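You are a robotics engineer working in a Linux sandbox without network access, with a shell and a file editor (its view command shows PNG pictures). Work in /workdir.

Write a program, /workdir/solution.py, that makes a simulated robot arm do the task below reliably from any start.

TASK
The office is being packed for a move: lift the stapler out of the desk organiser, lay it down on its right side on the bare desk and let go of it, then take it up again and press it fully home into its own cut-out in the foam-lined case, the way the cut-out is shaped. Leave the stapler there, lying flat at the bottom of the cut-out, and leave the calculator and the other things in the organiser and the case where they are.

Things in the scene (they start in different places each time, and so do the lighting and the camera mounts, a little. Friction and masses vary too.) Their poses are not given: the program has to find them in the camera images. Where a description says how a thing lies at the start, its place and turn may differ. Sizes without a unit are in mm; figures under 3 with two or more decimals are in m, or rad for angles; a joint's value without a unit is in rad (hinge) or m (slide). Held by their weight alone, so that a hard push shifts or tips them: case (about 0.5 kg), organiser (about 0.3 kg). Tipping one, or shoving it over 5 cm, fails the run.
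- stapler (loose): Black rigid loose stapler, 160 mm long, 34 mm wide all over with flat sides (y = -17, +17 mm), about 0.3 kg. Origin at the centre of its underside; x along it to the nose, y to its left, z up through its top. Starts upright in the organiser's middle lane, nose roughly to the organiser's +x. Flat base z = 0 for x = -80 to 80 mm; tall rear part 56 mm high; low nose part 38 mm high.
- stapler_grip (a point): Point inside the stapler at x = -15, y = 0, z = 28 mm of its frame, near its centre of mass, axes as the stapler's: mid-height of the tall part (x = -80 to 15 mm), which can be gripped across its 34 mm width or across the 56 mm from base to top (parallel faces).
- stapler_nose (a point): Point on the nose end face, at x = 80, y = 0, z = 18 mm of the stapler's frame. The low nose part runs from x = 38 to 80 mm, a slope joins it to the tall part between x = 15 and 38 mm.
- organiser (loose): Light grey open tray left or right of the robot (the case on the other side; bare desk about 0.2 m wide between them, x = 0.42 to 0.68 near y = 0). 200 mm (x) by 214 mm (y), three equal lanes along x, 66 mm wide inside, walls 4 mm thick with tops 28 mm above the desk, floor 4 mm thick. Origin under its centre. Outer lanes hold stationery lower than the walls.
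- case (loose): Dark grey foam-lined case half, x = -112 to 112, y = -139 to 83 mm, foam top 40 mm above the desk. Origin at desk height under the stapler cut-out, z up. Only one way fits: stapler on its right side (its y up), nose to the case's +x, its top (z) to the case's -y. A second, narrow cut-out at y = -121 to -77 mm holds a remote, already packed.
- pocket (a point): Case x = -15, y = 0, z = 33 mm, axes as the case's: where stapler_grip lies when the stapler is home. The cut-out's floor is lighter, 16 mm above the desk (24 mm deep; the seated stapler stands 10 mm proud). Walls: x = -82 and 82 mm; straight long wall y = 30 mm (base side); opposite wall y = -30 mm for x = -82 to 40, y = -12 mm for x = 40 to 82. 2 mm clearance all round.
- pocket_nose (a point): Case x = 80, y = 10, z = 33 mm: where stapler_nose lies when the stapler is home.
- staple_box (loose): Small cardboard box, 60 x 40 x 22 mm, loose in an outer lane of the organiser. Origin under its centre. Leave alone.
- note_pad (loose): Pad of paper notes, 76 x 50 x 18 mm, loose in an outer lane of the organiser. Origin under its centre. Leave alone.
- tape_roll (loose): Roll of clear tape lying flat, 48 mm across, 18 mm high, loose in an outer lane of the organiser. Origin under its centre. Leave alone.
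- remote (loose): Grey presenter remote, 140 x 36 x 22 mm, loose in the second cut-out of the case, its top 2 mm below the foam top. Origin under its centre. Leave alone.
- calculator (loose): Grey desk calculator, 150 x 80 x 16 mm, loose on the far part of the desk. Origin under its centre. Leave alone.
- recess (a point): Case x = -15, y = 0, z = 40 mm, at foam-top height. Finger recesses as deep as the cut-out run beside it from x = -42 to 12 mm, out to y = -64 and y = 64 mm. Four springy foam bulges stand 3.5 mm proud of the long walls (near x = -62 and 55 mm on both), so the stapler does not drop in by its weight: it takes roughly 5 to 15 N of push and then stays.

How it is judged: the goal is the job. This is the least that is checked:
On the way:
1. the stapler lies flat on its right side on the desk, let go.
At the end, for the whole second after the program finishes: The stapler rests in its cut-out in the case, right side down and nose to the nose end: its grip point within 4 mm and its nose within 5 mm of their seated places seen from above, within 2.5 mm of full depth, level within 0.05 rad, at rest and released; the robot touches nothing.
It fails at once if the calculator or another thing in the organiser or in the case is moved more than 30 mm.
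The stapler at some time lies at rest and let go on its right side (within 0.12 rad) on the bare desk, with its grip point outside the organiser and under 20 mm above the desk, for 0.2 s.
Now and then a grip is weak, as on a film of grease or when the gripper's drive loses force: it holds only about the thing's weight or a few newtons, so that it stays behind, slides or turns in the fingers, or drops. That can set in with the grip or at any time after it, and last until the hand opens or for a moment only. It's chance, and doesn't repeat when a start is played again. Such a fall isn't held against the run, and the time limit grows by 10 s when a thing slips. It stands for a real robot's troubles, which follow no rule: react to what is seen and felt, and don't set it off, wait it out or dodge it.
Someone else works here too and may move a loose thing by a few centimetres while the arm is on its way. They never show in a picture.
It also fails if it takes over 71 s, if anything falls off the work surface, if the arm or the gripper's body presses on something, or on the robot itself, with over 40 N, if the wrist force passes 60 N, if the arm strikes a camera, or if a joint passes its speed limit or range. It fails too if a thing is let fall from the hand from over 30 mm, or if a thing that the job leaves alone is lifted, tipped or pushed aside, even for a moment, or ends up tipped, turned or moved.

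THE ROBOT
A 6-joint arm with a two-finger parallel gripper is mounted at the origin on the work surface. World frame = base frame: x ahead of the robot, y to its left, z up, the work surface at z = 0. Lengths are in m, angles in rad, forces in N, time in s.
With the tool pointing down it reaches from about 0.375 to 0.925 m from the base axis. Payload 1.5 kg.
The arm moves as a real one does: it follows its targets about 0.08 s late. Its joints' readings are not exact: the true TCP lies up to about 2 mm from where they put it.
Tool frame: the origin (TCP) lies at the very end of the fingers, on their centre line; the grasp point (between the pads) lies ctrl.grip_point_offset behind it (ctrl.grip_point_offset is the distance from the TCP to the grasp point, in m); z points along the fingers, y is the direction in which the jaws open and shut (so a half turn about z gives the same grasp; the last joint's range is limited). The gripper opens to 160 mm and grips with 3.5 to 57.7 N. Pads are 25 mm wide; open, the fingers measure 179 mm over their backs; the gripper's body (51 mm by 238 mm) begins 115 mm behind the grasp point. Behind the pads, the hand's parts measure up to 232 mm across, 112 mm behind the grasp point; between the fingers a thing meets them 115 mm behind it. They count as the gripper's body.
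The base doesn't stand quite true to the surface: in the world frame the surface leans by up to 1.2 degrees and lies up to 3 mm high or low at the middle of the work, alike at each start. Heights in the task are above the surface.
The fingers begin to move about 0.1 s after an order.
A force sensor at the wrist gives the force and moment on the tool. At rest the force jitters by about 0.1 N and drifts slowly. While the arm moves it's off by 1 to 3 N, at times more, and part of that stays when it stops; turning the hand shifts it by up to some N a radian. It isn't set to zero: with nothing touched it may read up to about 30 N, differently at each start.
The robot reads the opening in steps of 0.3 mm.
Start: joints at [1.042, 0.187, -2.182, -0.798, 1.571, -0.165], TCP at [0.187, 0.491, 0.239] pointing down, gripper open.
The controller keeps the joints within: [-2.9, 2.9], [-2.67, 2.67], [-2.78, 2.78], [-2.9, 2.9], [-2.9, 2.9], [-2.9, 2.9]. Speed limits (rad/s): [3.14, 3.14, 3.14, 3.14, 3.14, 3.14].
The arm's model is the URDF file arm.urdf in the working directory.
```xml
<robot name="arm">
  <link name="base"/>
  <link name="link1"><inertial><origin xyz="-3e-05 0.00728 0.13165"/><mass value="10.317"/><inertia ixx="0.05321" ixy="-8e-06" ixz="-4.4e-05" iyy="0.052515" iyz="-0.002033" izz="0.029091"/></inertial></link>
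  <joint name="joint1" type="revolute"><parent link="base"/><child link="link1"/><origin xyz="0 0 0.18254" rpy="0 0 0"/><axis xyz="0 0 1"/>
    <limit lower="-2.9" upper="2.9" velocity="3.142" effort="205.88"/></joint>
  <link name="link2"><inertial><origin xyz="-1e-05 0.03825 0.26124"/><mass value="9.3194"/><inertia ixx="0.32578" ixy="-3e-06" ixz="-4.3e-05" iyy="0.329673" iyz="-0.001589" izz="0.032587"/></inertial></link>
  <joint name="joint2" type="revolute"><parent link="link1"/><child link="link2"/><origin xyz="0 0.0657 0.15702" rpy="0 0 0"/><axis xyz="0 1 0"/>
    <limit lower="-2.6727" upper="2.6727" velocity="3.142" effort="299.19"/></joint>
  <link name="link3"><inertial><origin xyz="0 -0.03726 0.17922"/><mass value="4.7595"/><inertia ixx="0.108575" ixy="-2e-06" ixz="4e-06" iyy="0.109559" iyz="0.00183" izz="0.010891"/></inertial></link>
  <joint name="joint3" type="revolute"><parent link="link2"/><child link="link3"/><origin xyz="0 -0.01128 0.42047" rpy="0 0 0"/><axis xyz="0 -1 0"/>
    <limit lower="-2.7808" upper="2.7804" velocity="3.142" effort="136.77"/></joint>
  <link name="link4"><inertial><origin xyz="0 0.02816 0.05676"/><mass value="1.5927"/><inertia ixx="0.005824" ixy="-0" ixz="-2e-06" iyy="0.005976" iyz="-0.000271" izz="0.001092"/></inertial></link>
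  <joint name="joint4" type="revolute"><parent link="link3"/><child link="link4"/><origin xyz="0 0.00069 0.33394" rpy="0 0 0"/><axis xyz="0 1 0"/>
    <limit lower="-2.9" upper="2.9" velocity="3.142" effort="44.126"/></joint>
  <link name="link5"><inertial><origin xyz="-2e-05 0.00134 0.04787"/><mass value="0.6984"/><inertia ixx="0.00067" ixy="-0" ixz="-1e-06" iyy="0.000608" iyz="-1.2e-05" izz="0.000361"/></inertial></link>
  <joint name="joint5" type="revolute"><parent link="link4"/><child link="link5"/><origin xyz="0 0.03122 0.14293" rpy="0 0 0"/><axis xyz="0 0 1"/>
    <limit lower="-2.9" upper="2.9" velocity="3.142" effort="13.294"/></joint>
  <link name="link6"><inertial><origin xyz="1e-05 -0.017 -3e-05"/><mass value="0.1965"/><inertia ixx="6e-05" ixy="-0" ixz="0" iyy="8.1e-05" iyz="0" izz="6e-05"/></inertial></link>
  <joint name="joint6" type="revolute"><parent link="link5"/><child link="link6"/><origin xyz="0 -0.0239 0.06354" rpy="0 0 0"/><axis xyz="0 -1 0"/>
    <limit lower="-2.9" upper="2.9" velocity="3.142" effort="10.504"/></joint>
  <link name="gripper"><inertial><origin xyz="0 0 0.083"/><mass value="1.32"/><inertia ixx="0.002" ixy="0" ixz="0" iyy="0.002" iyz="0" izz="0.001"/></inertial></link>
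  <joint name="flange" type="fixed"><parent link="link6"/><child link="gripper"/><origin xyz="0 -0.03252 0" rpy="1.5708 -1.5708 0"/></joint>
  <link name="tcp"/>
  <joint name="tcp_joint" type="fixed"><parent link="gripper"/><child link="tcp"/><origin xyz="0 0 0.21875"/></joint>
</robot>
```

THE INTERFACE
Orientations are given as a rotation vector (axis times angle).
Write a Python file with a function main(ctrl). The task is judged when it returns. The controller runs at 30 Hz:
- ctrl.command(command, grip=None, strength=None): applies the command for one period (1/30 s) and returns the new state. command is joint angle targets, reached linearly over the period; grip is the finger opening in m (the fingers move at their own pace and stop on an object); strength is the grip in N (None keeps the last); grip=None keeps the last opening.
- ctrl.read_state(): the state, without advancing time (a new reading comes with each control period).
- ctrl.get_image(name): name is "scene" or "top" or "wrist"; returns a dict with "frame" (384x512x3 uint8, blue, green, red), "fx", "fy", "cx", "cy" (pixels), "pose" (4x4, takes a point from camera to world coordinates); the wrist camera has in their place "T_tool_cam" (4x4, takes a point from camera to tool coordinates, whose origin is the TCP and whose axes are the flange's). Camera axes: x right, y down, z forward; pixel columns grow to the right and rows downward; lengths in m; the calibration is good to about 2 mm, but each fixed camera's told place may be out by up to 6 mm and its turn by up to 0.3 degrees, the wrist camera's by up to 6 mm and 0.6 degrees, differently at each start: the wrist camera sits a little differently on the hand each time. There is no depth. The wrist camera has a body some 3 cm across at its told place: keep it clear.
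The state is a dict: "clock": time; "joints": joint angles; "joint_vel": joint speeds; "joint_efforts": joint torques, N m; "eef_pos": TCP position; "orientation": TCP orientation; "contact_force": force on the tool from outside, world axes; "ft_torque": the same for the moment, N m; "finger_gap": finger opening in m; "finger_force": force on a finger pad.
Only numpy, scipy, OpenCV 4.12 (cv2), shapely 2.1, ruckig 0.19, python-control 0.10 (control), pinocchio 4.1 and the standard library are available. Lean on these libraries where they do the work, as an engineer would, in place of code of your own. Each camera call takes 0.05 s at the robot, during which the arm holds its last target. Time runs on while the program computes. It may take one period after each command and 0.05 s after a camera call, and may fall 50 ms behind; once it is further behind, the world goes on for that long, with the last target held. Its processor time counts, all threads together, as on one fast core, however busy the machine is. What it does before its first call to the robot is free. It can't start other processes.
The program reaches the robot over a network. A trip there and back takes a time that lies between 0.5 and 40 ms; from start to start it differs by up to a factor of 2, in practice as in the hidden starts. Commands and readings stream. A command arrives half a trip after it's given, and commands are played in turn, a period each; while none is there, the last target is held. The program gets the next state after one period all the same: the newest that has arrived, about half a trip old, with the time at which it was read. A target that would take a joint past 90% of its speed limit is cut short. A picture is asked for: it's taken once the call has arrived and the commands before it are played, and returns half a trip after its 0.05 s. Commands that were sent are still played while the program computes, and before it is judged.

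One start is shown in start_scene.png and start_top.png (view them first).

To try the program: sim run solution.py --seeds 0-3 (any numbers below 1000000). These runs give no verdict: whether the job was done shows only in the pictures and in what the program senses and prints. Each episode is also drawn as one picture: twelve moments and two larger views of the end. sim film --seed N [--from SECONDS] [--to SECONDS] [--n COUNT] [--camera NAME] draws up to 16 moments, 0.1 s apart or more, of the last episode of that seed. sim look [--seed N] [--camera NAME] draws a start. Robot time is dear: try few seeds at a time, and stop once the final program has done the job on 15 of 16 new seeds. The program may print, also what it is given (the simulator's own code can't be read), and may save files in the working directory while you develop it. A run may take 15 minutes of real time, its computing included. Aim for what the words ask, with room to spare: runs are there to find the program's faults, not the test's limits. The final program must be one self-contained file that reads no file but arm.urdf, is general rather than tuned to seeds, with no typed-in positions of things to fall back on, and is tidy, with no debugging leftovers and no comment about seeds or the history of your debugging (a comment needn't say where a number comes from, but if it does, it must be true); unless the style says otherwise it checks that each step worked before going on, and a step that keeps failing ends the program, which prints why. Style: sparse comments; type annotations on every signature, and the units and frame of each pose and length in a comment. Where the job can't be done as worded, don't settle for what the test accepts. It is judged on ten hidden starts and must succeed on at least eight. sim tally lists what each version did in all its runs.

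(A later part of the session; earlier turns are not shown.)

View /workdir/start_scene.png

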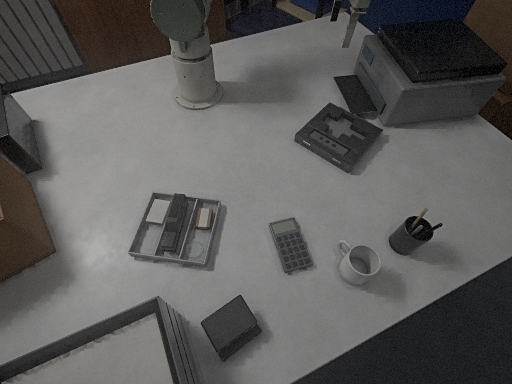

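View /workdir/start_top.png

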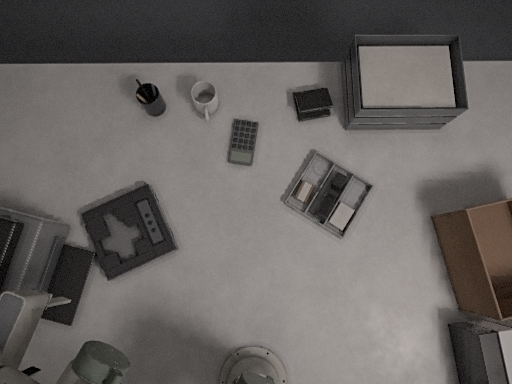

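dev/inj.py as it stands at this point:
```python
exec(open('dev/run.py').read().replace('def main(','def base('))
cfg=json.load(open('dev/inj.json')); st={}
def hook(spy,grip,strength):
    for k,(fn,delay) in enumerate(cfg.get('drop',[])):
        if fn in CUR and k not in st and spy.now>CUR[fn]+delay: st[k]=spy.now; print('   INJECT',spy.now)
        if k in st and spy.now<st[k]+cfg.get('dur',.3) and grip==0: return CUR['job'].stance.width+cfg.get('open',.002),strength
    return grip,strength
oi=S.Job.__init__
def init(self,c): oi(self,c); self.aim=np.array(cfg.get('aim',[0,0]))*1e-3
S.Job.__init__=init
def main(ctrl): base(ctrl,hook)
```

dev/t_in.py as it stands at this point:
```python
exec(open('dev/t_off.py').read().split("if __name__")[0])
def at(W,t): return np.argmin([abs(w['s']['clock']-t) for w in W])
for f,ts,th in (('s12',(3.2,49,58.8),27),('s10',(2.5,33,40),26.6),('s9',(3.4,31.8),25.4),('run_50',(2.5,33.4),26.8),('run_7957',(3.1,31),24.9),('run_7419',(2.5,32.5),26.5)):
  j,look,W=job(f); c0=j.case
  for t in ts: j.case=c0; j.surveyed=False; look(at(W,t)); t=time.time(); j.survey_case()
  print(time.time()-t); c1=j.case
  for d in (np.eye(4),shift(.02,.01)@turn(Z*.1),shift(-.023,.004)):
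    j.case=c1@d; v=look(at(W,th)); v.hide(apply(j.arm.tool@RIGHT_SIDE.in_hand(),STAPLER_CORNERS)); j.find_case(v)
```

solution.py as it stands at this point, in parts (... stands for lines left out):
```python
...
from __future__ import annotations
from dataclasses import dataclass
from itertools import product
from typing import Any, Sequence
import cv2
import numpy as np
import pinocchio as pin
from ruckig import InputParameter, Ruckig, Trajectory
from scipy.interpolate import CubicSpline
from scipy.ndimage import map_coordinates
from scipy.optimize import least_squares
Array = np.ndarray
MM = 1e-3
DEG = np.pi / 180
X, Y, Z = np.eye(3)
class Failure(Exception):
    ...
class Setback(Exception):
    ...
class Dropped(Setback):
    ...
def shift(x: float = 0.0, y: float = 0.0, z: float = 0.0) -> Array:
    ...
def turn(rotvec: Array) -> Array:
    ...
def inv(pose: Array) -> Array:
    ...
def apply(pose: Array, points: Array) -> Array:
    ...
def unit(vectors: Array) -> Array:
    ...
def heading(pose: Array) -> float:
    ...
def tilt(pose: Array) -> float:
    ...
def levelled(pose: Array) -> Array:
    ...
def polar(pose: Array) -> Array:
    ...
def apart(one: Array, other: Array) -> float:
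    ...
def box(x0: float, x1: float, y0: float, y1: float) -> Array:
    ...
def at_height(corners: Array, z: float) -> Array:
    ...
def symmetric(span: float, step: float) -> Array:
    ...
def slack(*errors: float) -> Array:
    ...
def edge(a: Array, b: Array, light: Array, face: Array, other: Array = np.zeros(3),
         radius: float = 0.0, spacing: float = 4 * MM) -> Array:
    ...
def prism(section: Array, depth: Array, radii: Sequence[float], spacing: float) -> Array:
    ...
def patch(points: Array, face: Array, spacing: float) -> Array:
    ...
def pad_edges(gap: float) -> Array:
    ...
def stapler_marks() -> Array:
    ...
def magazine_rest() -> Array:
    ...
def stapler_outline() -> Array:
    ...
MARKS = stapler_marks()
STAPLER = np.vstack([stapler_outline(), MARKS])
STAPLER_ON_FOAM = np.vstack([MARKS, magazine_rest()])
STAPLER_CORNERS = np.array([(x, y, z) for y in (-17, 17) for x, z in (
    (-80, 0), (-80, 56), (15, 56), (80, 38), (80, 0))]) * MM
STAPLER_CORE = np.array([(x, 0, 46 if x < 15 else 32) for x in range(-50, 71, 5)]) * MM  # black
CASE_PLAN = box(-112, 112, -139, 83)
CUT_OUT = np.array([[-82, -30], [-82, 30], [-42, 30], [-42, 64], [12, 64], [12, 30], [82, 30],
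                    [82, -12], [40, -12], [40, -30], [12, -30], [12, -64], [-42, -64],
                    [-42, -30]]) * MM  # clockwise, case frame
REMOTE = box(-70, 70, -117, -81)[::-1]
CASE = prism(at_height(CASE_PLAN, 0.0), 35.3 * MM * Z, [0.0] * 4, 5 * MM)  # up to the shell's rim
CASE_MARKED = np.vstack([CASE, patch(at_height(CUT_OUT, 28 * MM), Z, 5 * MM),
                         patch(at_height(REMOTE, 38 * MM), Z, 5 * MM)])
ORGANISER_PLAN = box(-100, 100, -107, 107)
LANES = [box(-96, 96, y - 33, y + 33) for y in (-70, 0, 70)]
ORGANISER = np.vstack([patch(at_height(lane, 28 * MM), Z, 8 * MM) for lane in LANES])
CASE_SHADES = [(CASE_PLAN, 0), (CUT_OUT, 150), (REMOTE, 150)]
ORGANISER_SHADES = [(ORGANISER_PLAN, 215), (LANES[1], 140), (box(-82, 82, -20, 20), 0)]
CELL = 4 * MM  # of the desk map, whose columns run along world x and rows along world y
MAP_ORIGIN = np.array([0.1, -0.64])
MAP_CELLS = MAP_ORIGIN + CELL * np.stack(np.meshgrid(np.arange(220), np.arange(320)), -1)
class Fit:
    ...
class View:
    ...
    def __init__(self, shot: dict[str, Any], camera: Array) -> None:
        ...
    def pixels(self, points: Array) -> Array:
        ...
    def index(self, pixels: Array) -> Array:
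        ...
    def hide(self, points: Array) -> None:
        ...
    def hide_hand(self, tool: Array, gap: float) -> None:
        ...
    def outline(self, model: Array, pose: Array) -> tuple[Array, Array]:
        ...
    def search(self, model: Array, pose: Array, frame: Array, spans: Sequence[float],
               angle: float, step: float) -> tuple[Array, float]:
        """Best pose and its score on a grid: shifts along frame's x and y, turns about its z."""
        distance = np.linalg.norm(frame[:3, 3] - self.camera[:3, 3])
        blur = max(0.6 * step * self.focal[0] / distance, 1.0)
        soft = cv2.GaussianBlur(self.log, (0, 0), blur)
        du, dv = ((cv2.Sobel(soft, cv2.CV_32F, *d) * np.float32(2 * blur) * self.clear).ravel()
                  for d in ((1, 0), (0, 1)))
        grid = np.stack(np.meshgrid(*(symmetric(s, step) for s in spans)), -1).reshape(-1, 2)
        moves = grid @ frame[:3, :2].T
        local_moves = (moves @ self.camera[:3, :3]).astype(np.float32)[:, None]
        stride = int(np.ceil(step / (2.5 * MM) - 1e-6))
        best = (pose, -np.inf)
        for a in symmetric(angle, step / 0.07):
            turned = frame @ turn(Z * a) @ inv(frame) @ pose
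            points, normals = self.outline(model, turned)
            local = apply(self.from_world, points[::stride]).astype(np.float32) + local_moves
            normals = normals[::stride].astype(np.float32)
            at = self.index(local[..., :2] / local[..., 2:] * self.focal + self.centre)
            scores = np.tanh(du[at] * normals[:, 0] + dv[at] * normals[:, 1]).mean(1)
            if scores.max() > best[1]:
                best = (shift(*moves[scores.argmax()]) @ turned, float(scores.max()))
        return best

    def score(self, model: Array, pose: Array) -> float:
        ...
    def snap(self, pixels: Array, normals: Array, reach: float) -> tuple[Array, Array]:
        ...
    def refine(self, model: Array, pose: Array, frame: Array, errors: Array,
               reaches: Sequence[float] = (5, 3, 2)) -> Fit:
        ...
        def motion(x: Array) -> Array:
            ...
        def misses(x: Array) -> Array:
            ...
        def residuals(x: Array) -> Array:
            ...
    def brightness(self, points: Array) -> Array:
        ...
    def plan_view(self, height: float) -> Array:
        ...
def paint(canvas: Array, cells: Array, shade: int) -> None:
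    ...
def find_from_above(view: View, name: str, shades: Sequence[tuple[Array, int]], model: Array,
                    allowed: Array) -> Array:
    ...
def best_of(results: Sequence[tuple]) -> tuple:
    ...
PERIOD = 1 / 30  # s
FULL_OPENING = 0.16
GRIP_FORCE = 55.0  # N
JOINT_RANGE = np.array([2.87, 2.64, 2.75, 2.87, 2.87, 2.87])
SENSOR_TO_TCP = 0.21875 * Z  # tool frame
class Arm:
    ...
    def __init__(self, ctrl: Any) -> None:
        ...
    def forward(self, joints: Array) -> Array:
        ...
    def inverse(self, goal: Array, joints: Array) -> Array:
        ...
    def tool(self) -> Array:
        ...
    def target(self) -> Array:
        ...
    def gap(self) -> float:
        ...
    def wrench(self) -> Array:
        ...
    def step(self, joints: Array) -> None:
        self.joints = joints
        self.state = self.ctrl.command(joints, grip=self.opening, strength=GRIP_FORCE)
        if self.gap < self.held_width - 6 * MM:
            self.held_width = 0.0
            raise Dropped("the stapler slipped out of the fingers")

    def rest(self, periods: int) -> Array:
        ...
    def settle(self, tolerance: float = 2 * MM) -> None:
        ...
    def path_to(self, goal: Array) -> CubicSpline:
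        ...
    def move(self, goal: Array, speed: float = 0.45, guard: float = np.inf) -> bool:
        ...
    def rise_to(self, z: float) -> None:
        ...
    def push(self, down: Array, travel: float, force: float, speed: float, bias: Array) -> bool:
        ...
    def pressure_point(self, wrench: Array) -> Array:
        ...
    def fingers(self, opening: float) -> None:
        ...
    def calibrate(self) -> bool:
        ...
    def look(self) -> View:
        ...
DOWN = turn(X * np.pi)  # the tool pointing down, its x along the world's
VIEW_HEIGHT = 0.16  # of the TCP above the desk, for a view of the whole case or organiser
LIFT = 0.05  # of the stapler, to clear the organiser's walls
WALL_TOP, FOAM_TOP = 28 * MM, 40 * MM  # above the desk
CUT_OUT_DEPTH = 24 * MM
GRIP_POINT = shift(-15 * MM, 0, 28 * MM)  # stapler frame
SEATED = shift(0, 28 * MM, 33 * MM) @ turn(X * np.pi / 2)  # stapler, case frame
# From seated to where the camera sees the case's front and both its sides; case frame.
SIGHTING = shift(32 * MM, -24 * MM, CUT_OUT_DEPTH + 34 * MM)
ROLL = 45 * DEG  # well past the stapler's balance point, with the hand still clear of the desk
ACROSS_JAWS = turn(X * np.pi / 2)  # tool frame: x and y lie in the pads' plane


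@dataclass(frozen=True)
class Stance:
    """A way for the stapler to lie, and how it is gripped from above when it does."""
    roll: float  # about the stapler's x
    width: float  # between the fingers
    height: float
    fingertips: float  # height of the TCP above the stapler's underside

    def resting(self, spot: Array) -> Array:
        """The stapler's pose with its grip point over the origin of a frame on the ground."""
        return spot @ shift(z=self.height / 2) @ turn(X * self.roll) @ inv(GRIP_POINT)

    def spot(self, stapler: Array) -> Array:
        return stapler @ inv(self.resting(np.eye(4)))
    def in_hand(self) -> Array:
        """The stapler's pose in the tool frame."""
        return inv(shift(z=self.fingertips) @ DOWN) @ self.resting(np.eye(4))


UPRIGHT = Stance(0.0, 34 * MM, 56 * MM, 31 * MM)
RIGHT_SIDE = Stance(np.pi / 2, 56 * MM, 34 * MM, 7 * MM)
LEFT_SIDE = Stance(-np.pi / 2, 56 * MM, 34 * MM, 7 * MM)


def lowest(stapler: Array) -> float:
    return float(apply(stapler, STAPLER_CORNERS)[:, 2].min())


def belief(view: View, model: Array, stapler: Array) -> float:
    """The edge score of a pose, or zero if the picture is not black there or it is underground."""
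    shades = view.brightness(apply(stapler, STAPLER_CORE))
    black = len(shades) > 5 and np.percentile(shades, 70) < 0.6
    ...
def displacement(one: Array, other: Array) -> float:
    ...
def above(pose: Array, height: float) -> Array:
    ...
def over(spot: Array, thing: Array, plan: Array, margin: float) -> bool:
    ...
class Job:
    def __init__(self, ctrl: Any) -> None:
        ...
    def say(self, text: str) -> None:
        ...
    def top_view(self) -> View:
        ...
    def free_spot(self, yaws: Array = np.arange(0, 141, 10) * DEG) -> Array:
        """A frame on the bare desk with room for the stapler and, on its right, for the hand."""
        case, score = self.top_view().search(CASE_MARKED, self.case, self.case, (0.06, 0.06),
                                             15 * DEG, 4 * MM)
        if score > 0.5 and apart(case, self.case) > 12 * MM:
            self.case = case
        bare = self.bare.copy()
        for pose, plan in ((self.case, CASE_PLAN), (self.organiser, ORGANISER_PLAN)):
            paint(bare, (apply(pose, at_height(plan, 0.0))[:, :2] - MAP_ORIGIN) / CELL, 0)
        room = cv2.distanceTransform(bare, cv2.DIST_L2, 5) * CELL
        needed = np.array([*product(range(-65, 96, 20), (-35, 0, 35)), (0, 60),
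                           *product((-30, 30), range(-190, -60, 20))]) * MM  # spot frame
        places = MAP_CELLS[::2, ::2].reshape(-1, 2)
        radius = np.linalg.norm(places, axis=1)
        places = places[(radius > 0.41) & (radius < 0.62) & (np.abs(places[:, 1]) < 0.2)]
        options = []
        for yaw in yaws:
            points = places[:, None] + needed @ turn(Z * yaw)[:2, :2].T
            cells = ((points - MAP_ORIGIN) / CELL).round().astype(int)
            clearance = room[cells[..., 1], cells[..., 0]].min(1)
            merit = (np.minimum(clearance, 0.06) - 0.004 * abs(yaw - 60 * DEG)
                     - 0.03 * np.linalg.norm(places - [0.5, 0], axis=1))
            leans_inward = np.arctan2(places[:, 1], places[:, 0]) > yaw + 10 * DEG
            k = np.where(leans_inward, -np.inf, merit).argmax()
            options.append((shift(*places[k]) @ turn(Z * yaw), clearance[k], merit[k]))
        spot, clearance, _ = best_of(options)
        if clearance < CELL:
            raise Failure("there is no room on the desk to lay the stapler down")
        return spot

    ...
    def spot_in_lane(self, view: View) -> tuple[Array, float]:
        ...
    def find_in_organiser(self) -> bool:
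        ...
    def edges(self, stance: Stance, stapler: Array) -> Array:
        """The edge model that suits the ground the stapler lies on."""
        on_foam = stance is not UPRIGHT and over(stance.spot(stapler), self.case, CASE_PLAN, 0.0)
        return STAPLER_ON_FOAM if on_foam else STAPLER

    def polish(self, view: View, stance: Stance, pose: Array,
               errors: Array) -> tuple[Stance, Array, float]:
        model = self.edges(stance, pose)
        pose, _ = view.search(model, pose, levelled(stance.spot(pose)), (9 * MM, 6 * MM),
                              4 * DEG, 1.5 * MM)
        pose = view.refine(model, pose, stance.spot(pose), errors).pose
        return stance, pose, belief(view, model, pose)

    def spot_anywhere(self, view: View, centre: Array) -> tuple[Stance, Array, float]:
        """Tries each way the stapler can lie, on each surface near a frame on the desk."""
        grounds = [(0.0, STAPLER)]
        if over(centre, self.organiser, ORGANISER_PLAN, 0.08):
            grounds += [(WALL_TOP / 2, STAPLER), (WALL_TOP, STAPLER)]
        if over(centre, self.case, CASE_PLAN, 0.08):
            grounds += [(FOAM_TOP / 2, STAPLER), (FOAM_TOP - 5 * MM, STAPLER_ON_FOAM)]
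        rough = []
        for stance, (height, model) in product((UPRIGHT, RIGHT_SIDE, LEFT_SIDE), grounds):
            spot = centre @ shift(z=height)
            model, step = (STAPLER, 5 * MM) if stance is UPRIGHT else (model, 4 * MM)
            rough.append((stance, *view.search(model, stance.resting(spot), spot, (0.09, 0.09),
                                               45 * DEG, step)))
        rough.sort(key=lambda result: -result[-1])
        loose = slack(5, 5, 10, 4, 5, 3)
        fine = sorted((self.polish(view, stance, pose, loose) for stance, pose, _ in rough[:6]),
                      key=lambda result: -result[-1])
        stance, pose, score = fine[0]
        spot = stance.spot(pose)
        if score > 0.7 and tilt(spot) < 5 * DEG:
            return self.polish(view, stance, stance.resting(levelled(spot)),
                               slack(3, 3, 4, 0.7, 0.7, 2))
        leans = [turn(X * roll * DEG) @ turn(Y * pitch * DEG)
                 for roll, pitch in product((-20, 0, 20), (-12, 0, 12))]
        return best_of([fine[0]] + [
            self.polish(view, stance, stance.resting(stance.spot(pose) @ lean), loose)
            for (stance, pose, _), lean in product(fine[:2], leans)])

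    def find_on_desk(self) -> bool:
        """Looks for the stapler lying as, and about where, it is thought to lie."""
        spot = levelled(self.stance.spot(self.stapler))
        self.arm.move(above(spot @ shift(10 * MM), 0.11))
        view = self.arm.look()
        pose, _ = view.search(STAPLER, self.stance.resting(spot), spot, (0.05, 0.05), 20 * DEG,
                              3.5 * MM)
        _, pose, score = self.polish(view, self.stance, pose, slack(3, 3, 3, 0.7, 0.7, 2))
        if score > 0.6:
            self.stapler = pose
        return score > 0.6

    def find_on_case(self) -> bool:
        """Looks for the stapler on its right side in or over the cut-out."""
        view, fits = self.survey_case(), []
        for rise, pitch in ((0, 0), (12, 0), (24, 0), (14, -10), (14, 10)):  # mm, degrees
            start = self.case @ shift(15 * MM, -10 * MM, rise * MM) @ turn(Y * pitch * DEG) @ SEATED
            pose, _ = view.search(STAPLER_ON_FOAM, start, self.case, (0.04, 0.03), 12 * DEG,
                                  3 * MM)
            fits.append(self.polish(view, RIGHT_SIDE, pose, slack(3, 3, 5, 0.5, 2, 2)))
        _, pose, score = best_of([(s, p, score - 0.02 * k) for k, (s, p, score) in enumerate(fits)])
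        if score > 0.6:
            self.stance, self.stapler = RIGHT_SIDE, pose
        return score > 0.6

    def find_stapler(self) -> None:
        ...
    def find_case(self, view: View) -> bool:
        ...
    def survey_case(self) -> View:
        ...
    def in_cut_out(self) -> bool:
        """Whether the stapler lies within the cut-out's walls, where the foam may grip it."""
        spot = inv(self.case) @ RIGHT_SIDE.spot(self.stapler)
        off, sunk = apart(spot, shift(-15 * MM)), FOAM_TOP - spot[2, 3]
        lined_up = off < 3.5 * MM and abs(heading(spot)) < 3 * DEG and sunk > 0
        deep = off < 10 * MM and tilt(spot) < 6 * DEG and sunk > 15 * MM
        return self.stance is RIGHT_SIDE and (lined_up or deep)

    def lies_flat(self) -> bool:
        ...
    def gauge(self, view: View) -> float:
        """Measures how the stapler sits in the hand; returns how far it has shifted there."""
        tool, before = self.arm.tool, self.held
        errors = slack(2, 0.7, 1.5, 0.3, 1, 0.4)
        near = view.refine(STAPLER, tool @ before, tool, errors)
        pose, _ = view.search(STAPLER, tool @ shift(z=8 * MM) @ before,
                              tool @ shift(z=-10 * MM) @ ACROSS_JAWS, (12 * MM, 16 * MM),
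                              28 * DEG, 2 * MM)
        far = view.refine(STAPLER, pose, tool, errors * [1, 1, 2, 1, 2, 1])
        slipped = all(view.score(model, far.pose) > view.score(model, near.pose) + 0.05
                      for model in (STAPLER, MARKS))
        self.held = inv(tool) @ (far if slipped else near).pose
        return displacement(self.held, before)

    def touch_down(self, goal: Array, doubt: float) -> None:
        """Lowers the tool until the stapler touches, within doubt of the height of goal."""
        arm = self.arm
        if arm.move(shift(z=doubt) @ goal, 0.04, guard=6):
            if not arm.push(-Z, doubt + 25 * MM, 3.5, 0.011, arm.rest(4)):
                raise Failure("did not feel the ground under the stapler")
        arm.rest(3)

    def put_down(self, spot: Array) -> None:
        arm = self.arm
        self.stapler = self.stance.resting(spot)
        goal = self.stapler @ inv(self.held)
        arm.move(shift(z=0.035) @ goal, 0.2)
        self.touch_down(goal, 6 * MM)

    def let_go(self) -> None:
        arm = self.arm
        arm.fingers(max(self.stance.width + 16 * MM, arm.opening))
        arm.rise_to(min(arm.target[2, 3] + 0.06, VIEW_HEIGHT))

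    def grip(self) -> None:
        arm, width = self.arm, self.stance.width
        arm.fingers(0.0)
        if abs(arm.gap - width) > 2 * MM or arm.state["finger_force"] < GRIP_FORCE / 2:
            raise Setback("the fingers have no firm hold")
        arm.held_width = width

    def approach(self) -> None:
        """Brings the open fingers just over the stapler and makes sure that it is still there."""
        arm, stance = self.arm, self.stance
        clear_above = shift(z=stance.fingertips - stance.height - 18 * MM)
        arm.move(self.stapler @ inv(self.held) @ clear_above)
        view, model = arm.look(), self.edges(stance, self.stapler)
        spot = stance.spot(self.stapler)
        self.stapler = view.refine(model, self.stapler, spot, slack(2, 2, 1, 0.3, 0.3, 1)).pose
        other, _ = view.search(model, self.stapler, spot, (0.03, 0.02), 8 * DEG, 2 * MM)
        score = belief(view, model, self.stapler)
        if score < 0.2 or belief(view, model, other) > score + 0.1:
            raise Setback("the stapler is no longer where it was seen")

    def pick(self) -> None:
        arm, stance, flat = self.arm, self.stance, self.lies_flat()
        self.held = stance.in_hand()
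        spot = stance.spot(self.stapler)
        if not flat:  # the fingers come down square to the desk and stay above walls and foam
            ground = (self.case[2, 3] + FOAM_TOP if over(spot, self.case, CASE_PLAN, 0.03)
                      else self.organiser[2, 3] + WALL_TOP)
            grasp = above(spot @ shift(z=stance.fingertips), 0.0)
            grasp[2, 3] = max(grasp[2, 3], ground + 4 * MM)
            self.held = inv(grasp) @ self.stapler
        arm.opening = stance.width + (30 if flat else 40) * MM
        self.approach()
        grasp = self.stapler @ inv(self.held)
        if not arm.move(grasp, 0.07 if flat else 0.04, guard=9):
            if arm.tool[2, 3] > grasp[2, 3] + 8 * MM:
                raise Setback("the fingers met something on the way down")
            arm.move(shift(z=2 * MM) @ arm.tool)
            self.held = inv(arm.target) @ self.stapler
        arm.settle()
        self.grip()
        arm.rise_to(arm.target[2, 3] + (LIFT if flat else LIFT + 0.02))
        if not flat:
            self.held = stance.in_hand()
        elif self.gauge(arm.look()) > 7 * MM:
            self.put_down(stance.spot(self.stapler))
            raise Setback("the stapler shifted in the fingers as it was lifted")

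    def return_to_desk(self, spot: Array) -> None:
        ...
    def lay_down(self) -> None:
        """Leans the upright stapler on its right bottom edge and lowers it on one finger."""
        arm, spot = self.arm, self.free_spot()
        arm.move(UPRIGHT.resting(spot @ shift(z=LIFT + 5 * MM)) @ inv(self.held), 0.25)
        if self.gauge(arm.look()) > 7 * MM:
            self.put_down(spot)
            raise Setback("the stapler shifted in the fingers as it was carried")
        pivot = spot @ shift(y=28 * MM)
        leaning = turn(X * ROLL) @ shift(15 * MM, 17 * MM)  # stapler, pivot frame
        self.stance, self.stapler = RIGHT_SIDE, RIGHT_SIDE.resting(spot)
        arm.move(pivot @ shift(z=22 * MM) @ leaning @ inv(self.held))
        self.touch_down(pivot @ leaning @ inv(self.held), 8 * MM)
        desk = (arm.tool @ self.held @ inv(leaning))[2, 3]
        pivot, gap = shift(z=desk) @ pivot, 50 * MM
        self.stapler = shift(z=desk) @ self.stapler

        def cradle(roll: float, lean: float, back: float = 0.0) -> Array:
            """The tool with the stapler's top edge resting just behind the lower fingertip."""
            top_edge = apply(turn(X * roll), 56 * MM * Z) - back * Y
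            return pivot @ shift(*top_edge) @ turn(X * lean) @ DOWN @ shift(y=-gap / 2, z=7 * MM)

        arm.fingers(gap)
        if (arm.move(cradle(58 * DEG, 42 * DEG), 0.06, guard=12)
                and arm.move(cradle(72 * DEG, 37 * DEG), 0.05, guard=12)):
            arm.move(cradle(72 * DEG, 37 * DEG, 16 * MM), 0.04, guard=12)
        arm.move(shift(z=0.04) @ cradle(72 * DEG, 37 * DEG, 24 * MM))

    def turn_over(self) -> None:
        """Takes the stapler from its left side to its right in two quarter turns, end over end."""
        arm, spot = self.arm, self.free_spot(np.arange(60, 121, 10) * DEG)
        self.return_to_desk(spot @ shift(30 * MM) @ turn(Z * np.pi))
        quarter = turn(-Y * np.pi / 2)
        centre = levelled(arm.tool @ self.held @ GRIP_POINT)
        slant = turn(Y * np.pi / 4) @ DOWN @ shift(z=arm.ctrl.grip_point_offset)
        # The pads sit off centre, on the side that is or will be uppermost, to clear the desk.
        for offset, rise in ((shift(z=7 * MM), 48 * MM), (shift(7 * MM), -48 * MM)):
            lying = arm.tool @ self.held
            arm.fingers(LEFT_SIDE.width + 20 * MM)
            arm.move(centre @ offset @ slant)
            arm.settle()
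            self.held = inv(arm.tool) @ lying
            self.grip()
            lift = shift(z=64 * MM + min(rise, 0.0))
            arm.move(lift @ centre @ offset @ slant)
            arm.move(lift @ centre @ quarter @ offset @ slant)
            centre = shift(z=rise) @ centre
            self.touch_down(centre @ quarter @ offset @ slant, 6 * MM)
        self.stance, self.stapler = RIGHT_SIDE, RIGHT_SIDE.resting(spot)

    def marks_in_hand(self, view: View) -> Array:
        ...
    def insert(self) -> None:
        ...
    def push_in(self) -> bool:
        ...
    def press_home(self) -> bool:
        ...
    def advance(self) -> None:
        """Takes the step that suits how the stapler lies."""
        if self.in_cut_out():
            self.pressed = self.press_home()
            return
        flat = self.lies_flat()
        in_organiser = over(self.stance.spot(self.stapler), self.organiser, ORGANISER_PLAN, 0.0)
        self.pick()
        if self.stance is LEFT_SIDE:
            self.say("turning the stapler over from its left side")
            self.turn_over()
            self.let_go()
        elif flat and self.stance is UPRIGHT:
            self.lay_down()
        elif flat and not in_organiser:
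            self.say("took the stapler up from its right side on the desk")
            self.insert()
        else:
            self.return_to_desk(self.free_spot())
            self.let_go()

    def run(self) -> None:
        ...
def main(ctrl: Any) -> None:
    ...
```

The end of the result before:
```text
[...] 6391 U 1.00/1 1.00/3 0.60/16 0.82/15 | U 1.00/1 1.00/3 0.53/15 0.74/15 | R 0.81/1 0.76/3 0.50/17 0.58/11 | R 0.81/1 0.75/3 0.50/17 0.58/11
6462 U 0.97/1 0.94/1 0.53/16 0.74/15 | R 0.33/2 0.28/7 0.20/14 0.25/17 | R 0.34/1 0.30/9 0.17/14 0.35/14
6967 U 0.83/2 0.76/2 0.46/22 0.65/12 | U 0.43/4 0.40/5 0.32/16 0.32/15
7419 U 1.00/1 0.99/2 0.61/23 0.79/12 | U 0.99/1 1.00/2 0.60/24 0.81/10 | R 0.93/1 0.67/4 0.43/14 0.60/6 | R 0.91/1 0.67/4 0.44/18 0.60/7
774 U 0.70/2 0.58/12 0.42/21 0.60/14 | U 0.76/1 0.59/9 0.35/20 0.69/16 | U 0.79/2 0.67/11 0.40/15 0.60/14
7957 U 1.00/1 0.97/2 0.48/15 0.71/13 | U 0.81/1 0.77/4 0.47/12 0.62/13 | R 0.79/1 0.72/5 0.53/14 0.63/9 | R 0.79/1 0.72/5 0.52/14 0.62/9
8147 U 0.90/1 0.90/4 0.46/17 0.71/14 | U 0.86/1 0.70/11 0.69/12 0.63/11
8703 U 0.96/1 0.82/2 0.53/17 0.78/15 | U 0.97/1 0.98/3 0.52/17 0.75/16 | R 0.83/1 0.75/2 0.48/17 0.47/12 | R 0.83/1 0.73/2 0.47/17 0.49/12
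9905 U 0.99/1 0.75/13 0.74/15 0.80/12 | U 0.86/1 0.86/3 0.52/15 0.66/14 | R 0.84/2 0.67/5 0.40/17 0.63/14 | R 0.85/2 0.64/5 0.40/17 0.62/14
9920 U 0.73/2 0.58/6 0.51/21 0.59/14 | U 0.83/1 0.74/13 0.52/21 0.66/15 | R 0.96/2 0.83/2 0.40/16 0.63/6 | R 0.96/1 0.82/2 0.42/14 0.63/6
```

```bash
cd /workdir; python3 - <<'E'
exec(open('dev/ed.py').read())
between('''        pose, _ = view.search(STAPLER, tool @ shift(z=8 * MM)''','''        return displacement(self.held, before)''','''        fit = near
        if near.support < 0.85:
            pads = tool @ shift(z=-12 * MM)
            pose, _ = view.search(STAPLER, tool @ shift(z=10 * MM) @ before, pads @ ACROSS_JAWS,
                                  (6 * MM, 12 * MM), 28 * DEG, 2 * MM)
            far = view.refine(STAPLER, pose, tool, errors * [1, 1, 2, 1, 2, 1])
            slid_out = (inv(pads) @ far.pose @ inv(tool @ before) @ pads)[2, 3]
            if (slid_out > -3 * MM and far.support > near.support + 0.12
                    and view.score(MARKS, far.pose) > view.score(MARKS, near.pose)):
                fit = far
        if fit.support > 0.5:
            self.held = inv(tool) @ fit.pose
''')
rep('''            scores = np.tanh(du[at] * normals[:, 0] + dv[at] * normals[:, 1]).mean(1)
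''','''            responses = np.tanh(du[at] * normals[:, 0] + dv[at] * normals[:, 1])
            scores = responses.sum(1) / max(len(normals), 1)
''')
rep("LEFT_SIDE = Stance(","UPSIDE_DOWN = Stance(np.pi, 34 * MM, 56 * MM, 31 * MM)\nLEFT_SIDE = Stance(")
rep("on_foam = stance is not UPRIGHT and over(stance.spot(stapler), self.case, CASE_PLAN, 0.0)","on_foam = stance.on_side and over(stance.spot(stapler), self.case, CASE_PLAN, 0.0)")
rep('''    def resting(self''','''    @property
    def on_side(self) -> bool:
        return self.width > self.height

    def resting(self''')
rep('''        return stance, pose, belief(view, model, pose)
''','''        score = belief(view, model, pose)
        if stance is UPSIDE_DOWN:  # its outline is much like the upright one's, but has no inlay
            score -= max(view.score(MARKS, UPRIGHT.resting(stance.spot(pose))), 0.0)
        return stance, pose, score
''')
rep("product((UPRIGHT, RIGHT_SIDE, LEFT_SIDE), grounds)","product(STANCES, grounds)")
rep("(STAPLER, 5 * MM) if stance is UPRIGHT else (model, 4 * MM)","(model, 4 * MM) if stance.on_side else (STAPLER, 5 * MM)")
rep("rough[:6]","rough[:8]")
rep('''

def lowest(''','''STANCES = (UPRIGHT, RIGHT_SIDE, UPSIDE_DOWN, LEFT_SIDE)


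def lowest(''')
between('''            fits.append(self.polish''','''        if score > 0.6:
            self.stance, self.stapler = RIGHT_SIDE''','''            _, pose, score = self.polish(view, RIGHT_SIDE, pose, slack(3, 3, 5, 0.5, 2, 2))
            spot = inv(self.case) @ RIGHT_SIDE.spot(pose)
            in_foam = spot[2, 3] < FOAM_TOP - 15 * MM and apart(spot, shift(-15 * MM)) > 8 * MM
            fits.append((pose, 0.0 if in_foam else score - 0.02 * len(fits)))
        pose, score = best_of(fits)
''')
rep("off < 10 * MM","off < 8 * MM")
between('    def grip(','    def approach(','''    def grip(self, square: bool = True) -> None:
        """Shuts the fingers; a stapler that is not square to them may be held corner to corner."""
        arm, width = self.arm, self.stance.width
        least, most = (width - 2 * MM, width + 2 * MM) if square else (32 * MM, 68 * MM)
        arm.fingers(0.0)
        if not least < arm.gap < most or arm.state["finger_force"] < GRIP_FORCE / 2:
            raise Setback("the fingers have no firm hold")
        arm.held_width = least

''')
rep("self.held_width - 6 * MM","self.held_width - 4 * MM")
rep('''        self.grip()
        arm.rise_to(''','''        self.grip(square=flat)
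        arm.rise_to(''')
rep("        arm.fingers(max(self.stance.width + 16 * MM, arm.opening))","        arm.fingers(arm.opening or arm.gap + 16 * MM)")
rep("arm.move(shift(z=doubt) @ goal, 0.04, guard=6)","arm.move(shift(z=doubt) @ goal, 0.025, guard=6)")
rep("arm.move(shift(z=0.035) @ goal, 0.2)","arm.move(shift(z=0.03) @ goal, 0.2)")
rep("0.07 if flat else 0.04","0.06 if flat else 0.03")
between('''        """Leans the upright''','''        def cradle(''','''        """Leans the standing stapler on an edge of its right side and lowers it on one finger."""
        arm, stance = self.arm, self.stance
        if stance is UPRIGHT:
            spot, facing = self.free_spot(), np.eye(4)
        else:
            spot, facing = self.free_spot(ACROSS_THE_DESK), TURNED_ROUND
        arm.move(stance.resting(spot @ facing @ shift(z=LIFT + 5 * MM)) @ inv(self.held), 0.25)
        if self.gauge(arm.look()) > 7 * MM:
            self.put_down(spot @ facing)
            raise Setback("the stapler shifted in the fingers as it was carried")
        pivot = spot @ shift(y=28 * MM)
        standing = stance.resting(shift(y=17 * MM) @ facing)  # stapler, pivot frame
        leaning = turn(X * ROLL) @ standing
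        arm.move(stance.resting(spot @ facing @ shift(z=22 * MM)) @ inv(self.held))
        arm.move(pivot @ shift(z=16 * MM) @ leaning @ inv(self.held))
        self.touch_down(pivot @ leaning @ inv(self.held), 8 * MM)
        pivot, gap = shift(z=(arm.tool @ self.held @ inv(leaning))[2, 3]) @ pivot, 50 * MM
        self.stance, self.stapler = RIGHT_SIDE, pivot @ turn(X * np.pi / 2) @ standing

''')
rep("return pivot @ shift(*top_edge) @ turn(X * lean) @ DOWN @ shift(y=-gap / 2, z=7 * MM)","""finger = pivot @ shift(*top_edge) @ turn(X * lean) @ DOWN
            return finger @ shift(y=-gap / 2, z=7 * MM) @ facing""")
rep("self.free_spot(np.arange(60, 121, 10) * DEG)","self.free_spot(ACROSS_THE_DESK)")
rep("spot @ shift(30 * MM) @ turn(Z * np.pi))","spot @ TURNED_ROUND)")
rep("ACROSS_JAWS =","""TURNED_ROUND = shift(30 * MM) @ turn(Z * np.pi)  # a spot's frame, for the same place end for end
ACROSS_THE_DESK = np.arange(60, 121, 10) * DEG  # headings that can be reached either way round
ACROSS_JAWS =""")
rep("elif flat and self.stance is UPRIGHT:","elif flat and not self.stance.on_side:")
rep('''- 0.03 * np.linalg.norm(places - [0.5, 0], axis=1))''','''- 0.03 * np.linalg.norm(places - [0.5, 0], axis=1)
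                     - 0.15 * np.maximum(0.46 - np.linalg.norm(places, axis=1), 0.0))''')
save()
E
cat > dev/t_in.py <<'E'
exec(open('dev/t_off.py').read().split("if __name__")[0])
def at(W,t): return np.argmin([abs(w['s']['clock']-t) for w in W])
j,look,W=job('s14'); j.held=UPRIGHT.in_hand(); j.gauge(look(at(W,9.8)))
for f,ts in (('s15',(4.9,12.4,24.9)),('s14',(5.7,24.4)),('s13',(13,34)),('s2',(3.3,)),('s9',(5.2,))):
  j,look,W=job(f)
  for t in ts:
    v=look(at(W,t)); c=levelled(j.arm.tool@DOWN); c[2,3]=0; t=time.time(); j.spot_anywhere(v,c); print(f,time.time()-t)
j,look,W=job('tour_3998')
for i in (6,7): j.spot_anywhere(look(i),shift(.5,-.03)@turn(Z*.9))
E
python3 dev/t_in.py | grep -v calib
F='pick\]\|insert\]\|lay_down\]\|calibrate\]\|marks_in\|find_case\|free_spot'
echo '{"drop":[["lay_down",0.75]],"dur":0.2}' > dev/inj.json; sim run dev/inj.py --seeds 15 | grep -v "$F"
echo '{"drop":[["push_in",0.0]],"dur":0.2}' > dev/inj.json; sim run dev/inj.py --seeds 13 | grep -v "$F"
```

```text
   [0.0 gauge] 14.2 -0.1 31.4 -180.0 -0.6 -0.1 d=1.5 sc 0.37 F=55
   [0.0 spot_anywhere] 3.1 479.8 -358.3 7.0 27.8 -0.6 -23.0 0.74
s15 2.795581340789795
   [0.0 spot_anywhere] 3.1 488.8 -195.7 1.2 0.7 -0.4 0.3 0.98
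s15 2.231536388397217
   [0.0 spot_anywhere] 3.1 468.5 -0.9 4.2 0.0 -0.7 60.5 0.95
s15 0.7811684608459473
   [0.0 spot_anywhere] 3.1 496.8 188.8 43.2 3.5 24.0 20.4 0.65
s14 2.6046223640441895
   [0.0 spot_anywhere] -1.6 339.9 -100.6 -0.0 -0.7 -0.3 110.9 0.90
s14 0.7793962955474854
   [0.0 spot_anywhere] 1.6 517.1 237.7 32.6 0.3 -0.2 -13.6 0.83
s13 2.1679346561431885
   [0.0 spot_anywhere] 1.6 417.6 -247.2 26.0 -0.1 0.1 -9.9 0.85
s13 2.0336241722106934
   [0.0 spot_anywhere] 0.0 565.4 -205.8 3.4 0.6 0.4 -24.5 0.66
s2 2.676661252975464
   [0.0 spot_anywhere] 1.6 519.8 181.8 30.2 11.4 -1.7 28.7 0.53
s9 2.5617215633392334
   [0.0 spot_anywhere] 0.0 500.5 -31.4 1.3 0.1 -0.4 50.2 0.88
   [0.0 spot_anywhere] 0.0 500.3 -31.4 1.4 0.2 -0.6 50.2 0.84
seed 15: ran (49.83 s, 4.79 s of it while the program computed)
  peaks (forces smoothed over 0.04 s; joint_speed as a share of its limit): {'wrist_N': 55.03, 'joint_speed': 0.48}
  printed:
       [4.9 spot_in_lane] 490.0 -367.7 1.4 1.0 0.0 -22.5 | 0.61 | org 478.2 -367.4 -3.6 1.0 0.1 -23.0
       [4.9 find_stapler] 0.0 476.2 -362.0 1.4 1.0 0.0 -22.5
      8.6 s: the stapler slipped out of the fingers
       [10.6 spot_in_lane] 490.4 -368.2 2.7 0.8 0.1 -22.7 | 0.67 | org 478.1 -367.6 -3.6 0.8 0.1 -23.0
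       [10.6 find_stapler] 0.0 476.5 -362.4 2.7 0.8 0.1 -22.7
       [14.8 gauge] 14.3 -0.0 30.9 -179.9 -0.5 0.1 d=1.1 sc 0.43 F=55
       INJECT 15.575
     16.0 s: the stapler slipped out of the fingers
       [18.2 spot_anywhere] -1.6 504.0 -210.5 -0.6 -0.5 0.2 -10.2 0.93
       [18.2 find_stapler] -1.6 504.0 -210.5 -0.6 -0.5 0.2 -10.2
     22.4 s: the fingers met something on the way down
       [24.1 find_stapler] -1.6 503.9 -210.4 -1.1 0.1 0.4 -10.1
     26.0 s: the fingers met something on the way down
       [27.6 find_stapler] -1.6 503.8 -210.5 -1.2 -0.2 0.4 -10.1
     29.6 s: the fingers met something on the way down
       [31.2 find_stapler] -1.6 503.8 -210.5 -1.2 -0.2 0.4 -10.1
     33.2 s: the fingers met something on the way down
       [34.8 find_stapler] -1.6 503.8 -210.5 -1.2 -0.2 0.4 -10.1
     36.8 s: the fingers met something on the way down
       [38.4 find_stapler] -1.6 503.8 -210.5 -1.2 -0.2 0.4 -10.1
     40.4 s: the fingers met something on the way down
       [42.0 find_stapler] -1.6 503.8 -210.6 -1.2 -0.2 0.4 -10.1
     44.0 s: the fingers met something on the way down
       [45.6 find_stapler] -1.6 503.8 -210.5 -1.2 -0.2 0.4 -10.1
     47.6 s: the fingers met something on the way down
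    stopped: too many setbacks
    data/run_6967.pkl
seed 15 drawn, picture: /workdir/pics/film_24_15.png
1 run
seed 13: stopped at 71.00 s: out of time (71.0 s, 5.15 s of it while the program computed)
  peaks (forces smoothed over 0.04 s; joint_speed as a share of its limit): {'wrist_N': 30.58, 'joint_speed': 0.5}
  printed:
       [5.7 spot_in_lane] 537.8 312.2 9.8 0.6 -0.0 -22.3 | 0.75 | org 528.5 319.8 6.3 1.0 -0.2 -18.9
       [5.7 find_stapler] 0.0 523.9 317.9 9.8 0.6 -0.0 -22.3
       [9.9 gauge] 14.7 -0.2 30.6 180.0 -0.5 0.1 d=1.3 sc 0.60 F=55
       [12.2 gauge] 14.9 -0.2 30.3 180.0 -0.1 0.1 d=1.0 sc 0.64 F=55
       [20.8 find_stapler] 1.6 457.2 0.2 0.9 0.4 0.1 58.6
       [24.6 gauge] 15.0 -28.7 -10.8 -89.8 0.1 0.0 d=1.1 sc 0.58 F=55
     24.7 s: took the stapler up from its right side on the desk
       INJECT 27.0083
     27.4 s: the stapler slipped out of the fingers
       [29.4 find_on_case] 18.7 -11.9 50.1 -0.6 0.0 0.1 (False, [0.57, 0.53, 0.5, 0.57, 0.52])
       [30.4 spot_anywhere] 1.6 432.1 -239.3 33.1 1.7 -16.9 -11.6 0.56
       [30.4 find_stapler] 1.6 432.1 -239.3 33.1 1.7 -16.9 -11.6
       [38.6 gauge] 15.0 -28.0 -10.0 -90.0 0.0 0.0 d=0.0 sc 0.03 F=55
       [40.3 put_down] 
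       [43.4 spot_anywhere] 0.0 458.4 -5.8 0.6 0.2 -0.4 59.5 0.86
       [43.4 find_stapler] 0.0 458.4 -5.8 0.6 0.2 -0.4 59.5
       [48.0 gauge] 15.0 -0.3 30.5 180.0 0.1 0.0 d=0.6 sc 0.65 F=55
       [48.8 gauge] 15.1 -0.3 30.7 -180.0 0.3 0.0 d=0.4 sc 0.65 F=55
       [57.5 find_stapler] 1.6 457.2 0.2 1.0 0.3 0.1 58.6
       [61.4 gauge] 15.0 -28.7 -10.8 -89.8 0.1 0.1 d=1.1 sc 0.58 F=55
     61.5 s: took the stapler up from its right side on the desk
       [67.9 push_in] 0.9 -0.2 2.0 -0.2 -0.7 0.1
       [70.3 find_on_case] 1.0 0.6 0.3 -0.0 -1.2 -0.0 (True, [1.0, 0.9, 0.92, 0.99, 0.86])
       [70.3 find_stapler] 1.6 395.8 -241.6 13.9 0.8 -1.8 -13.2
    data/run_4595.pkl
seed 13 drawn, picture: /workdir/pics/film_25_13.png
1 run
```

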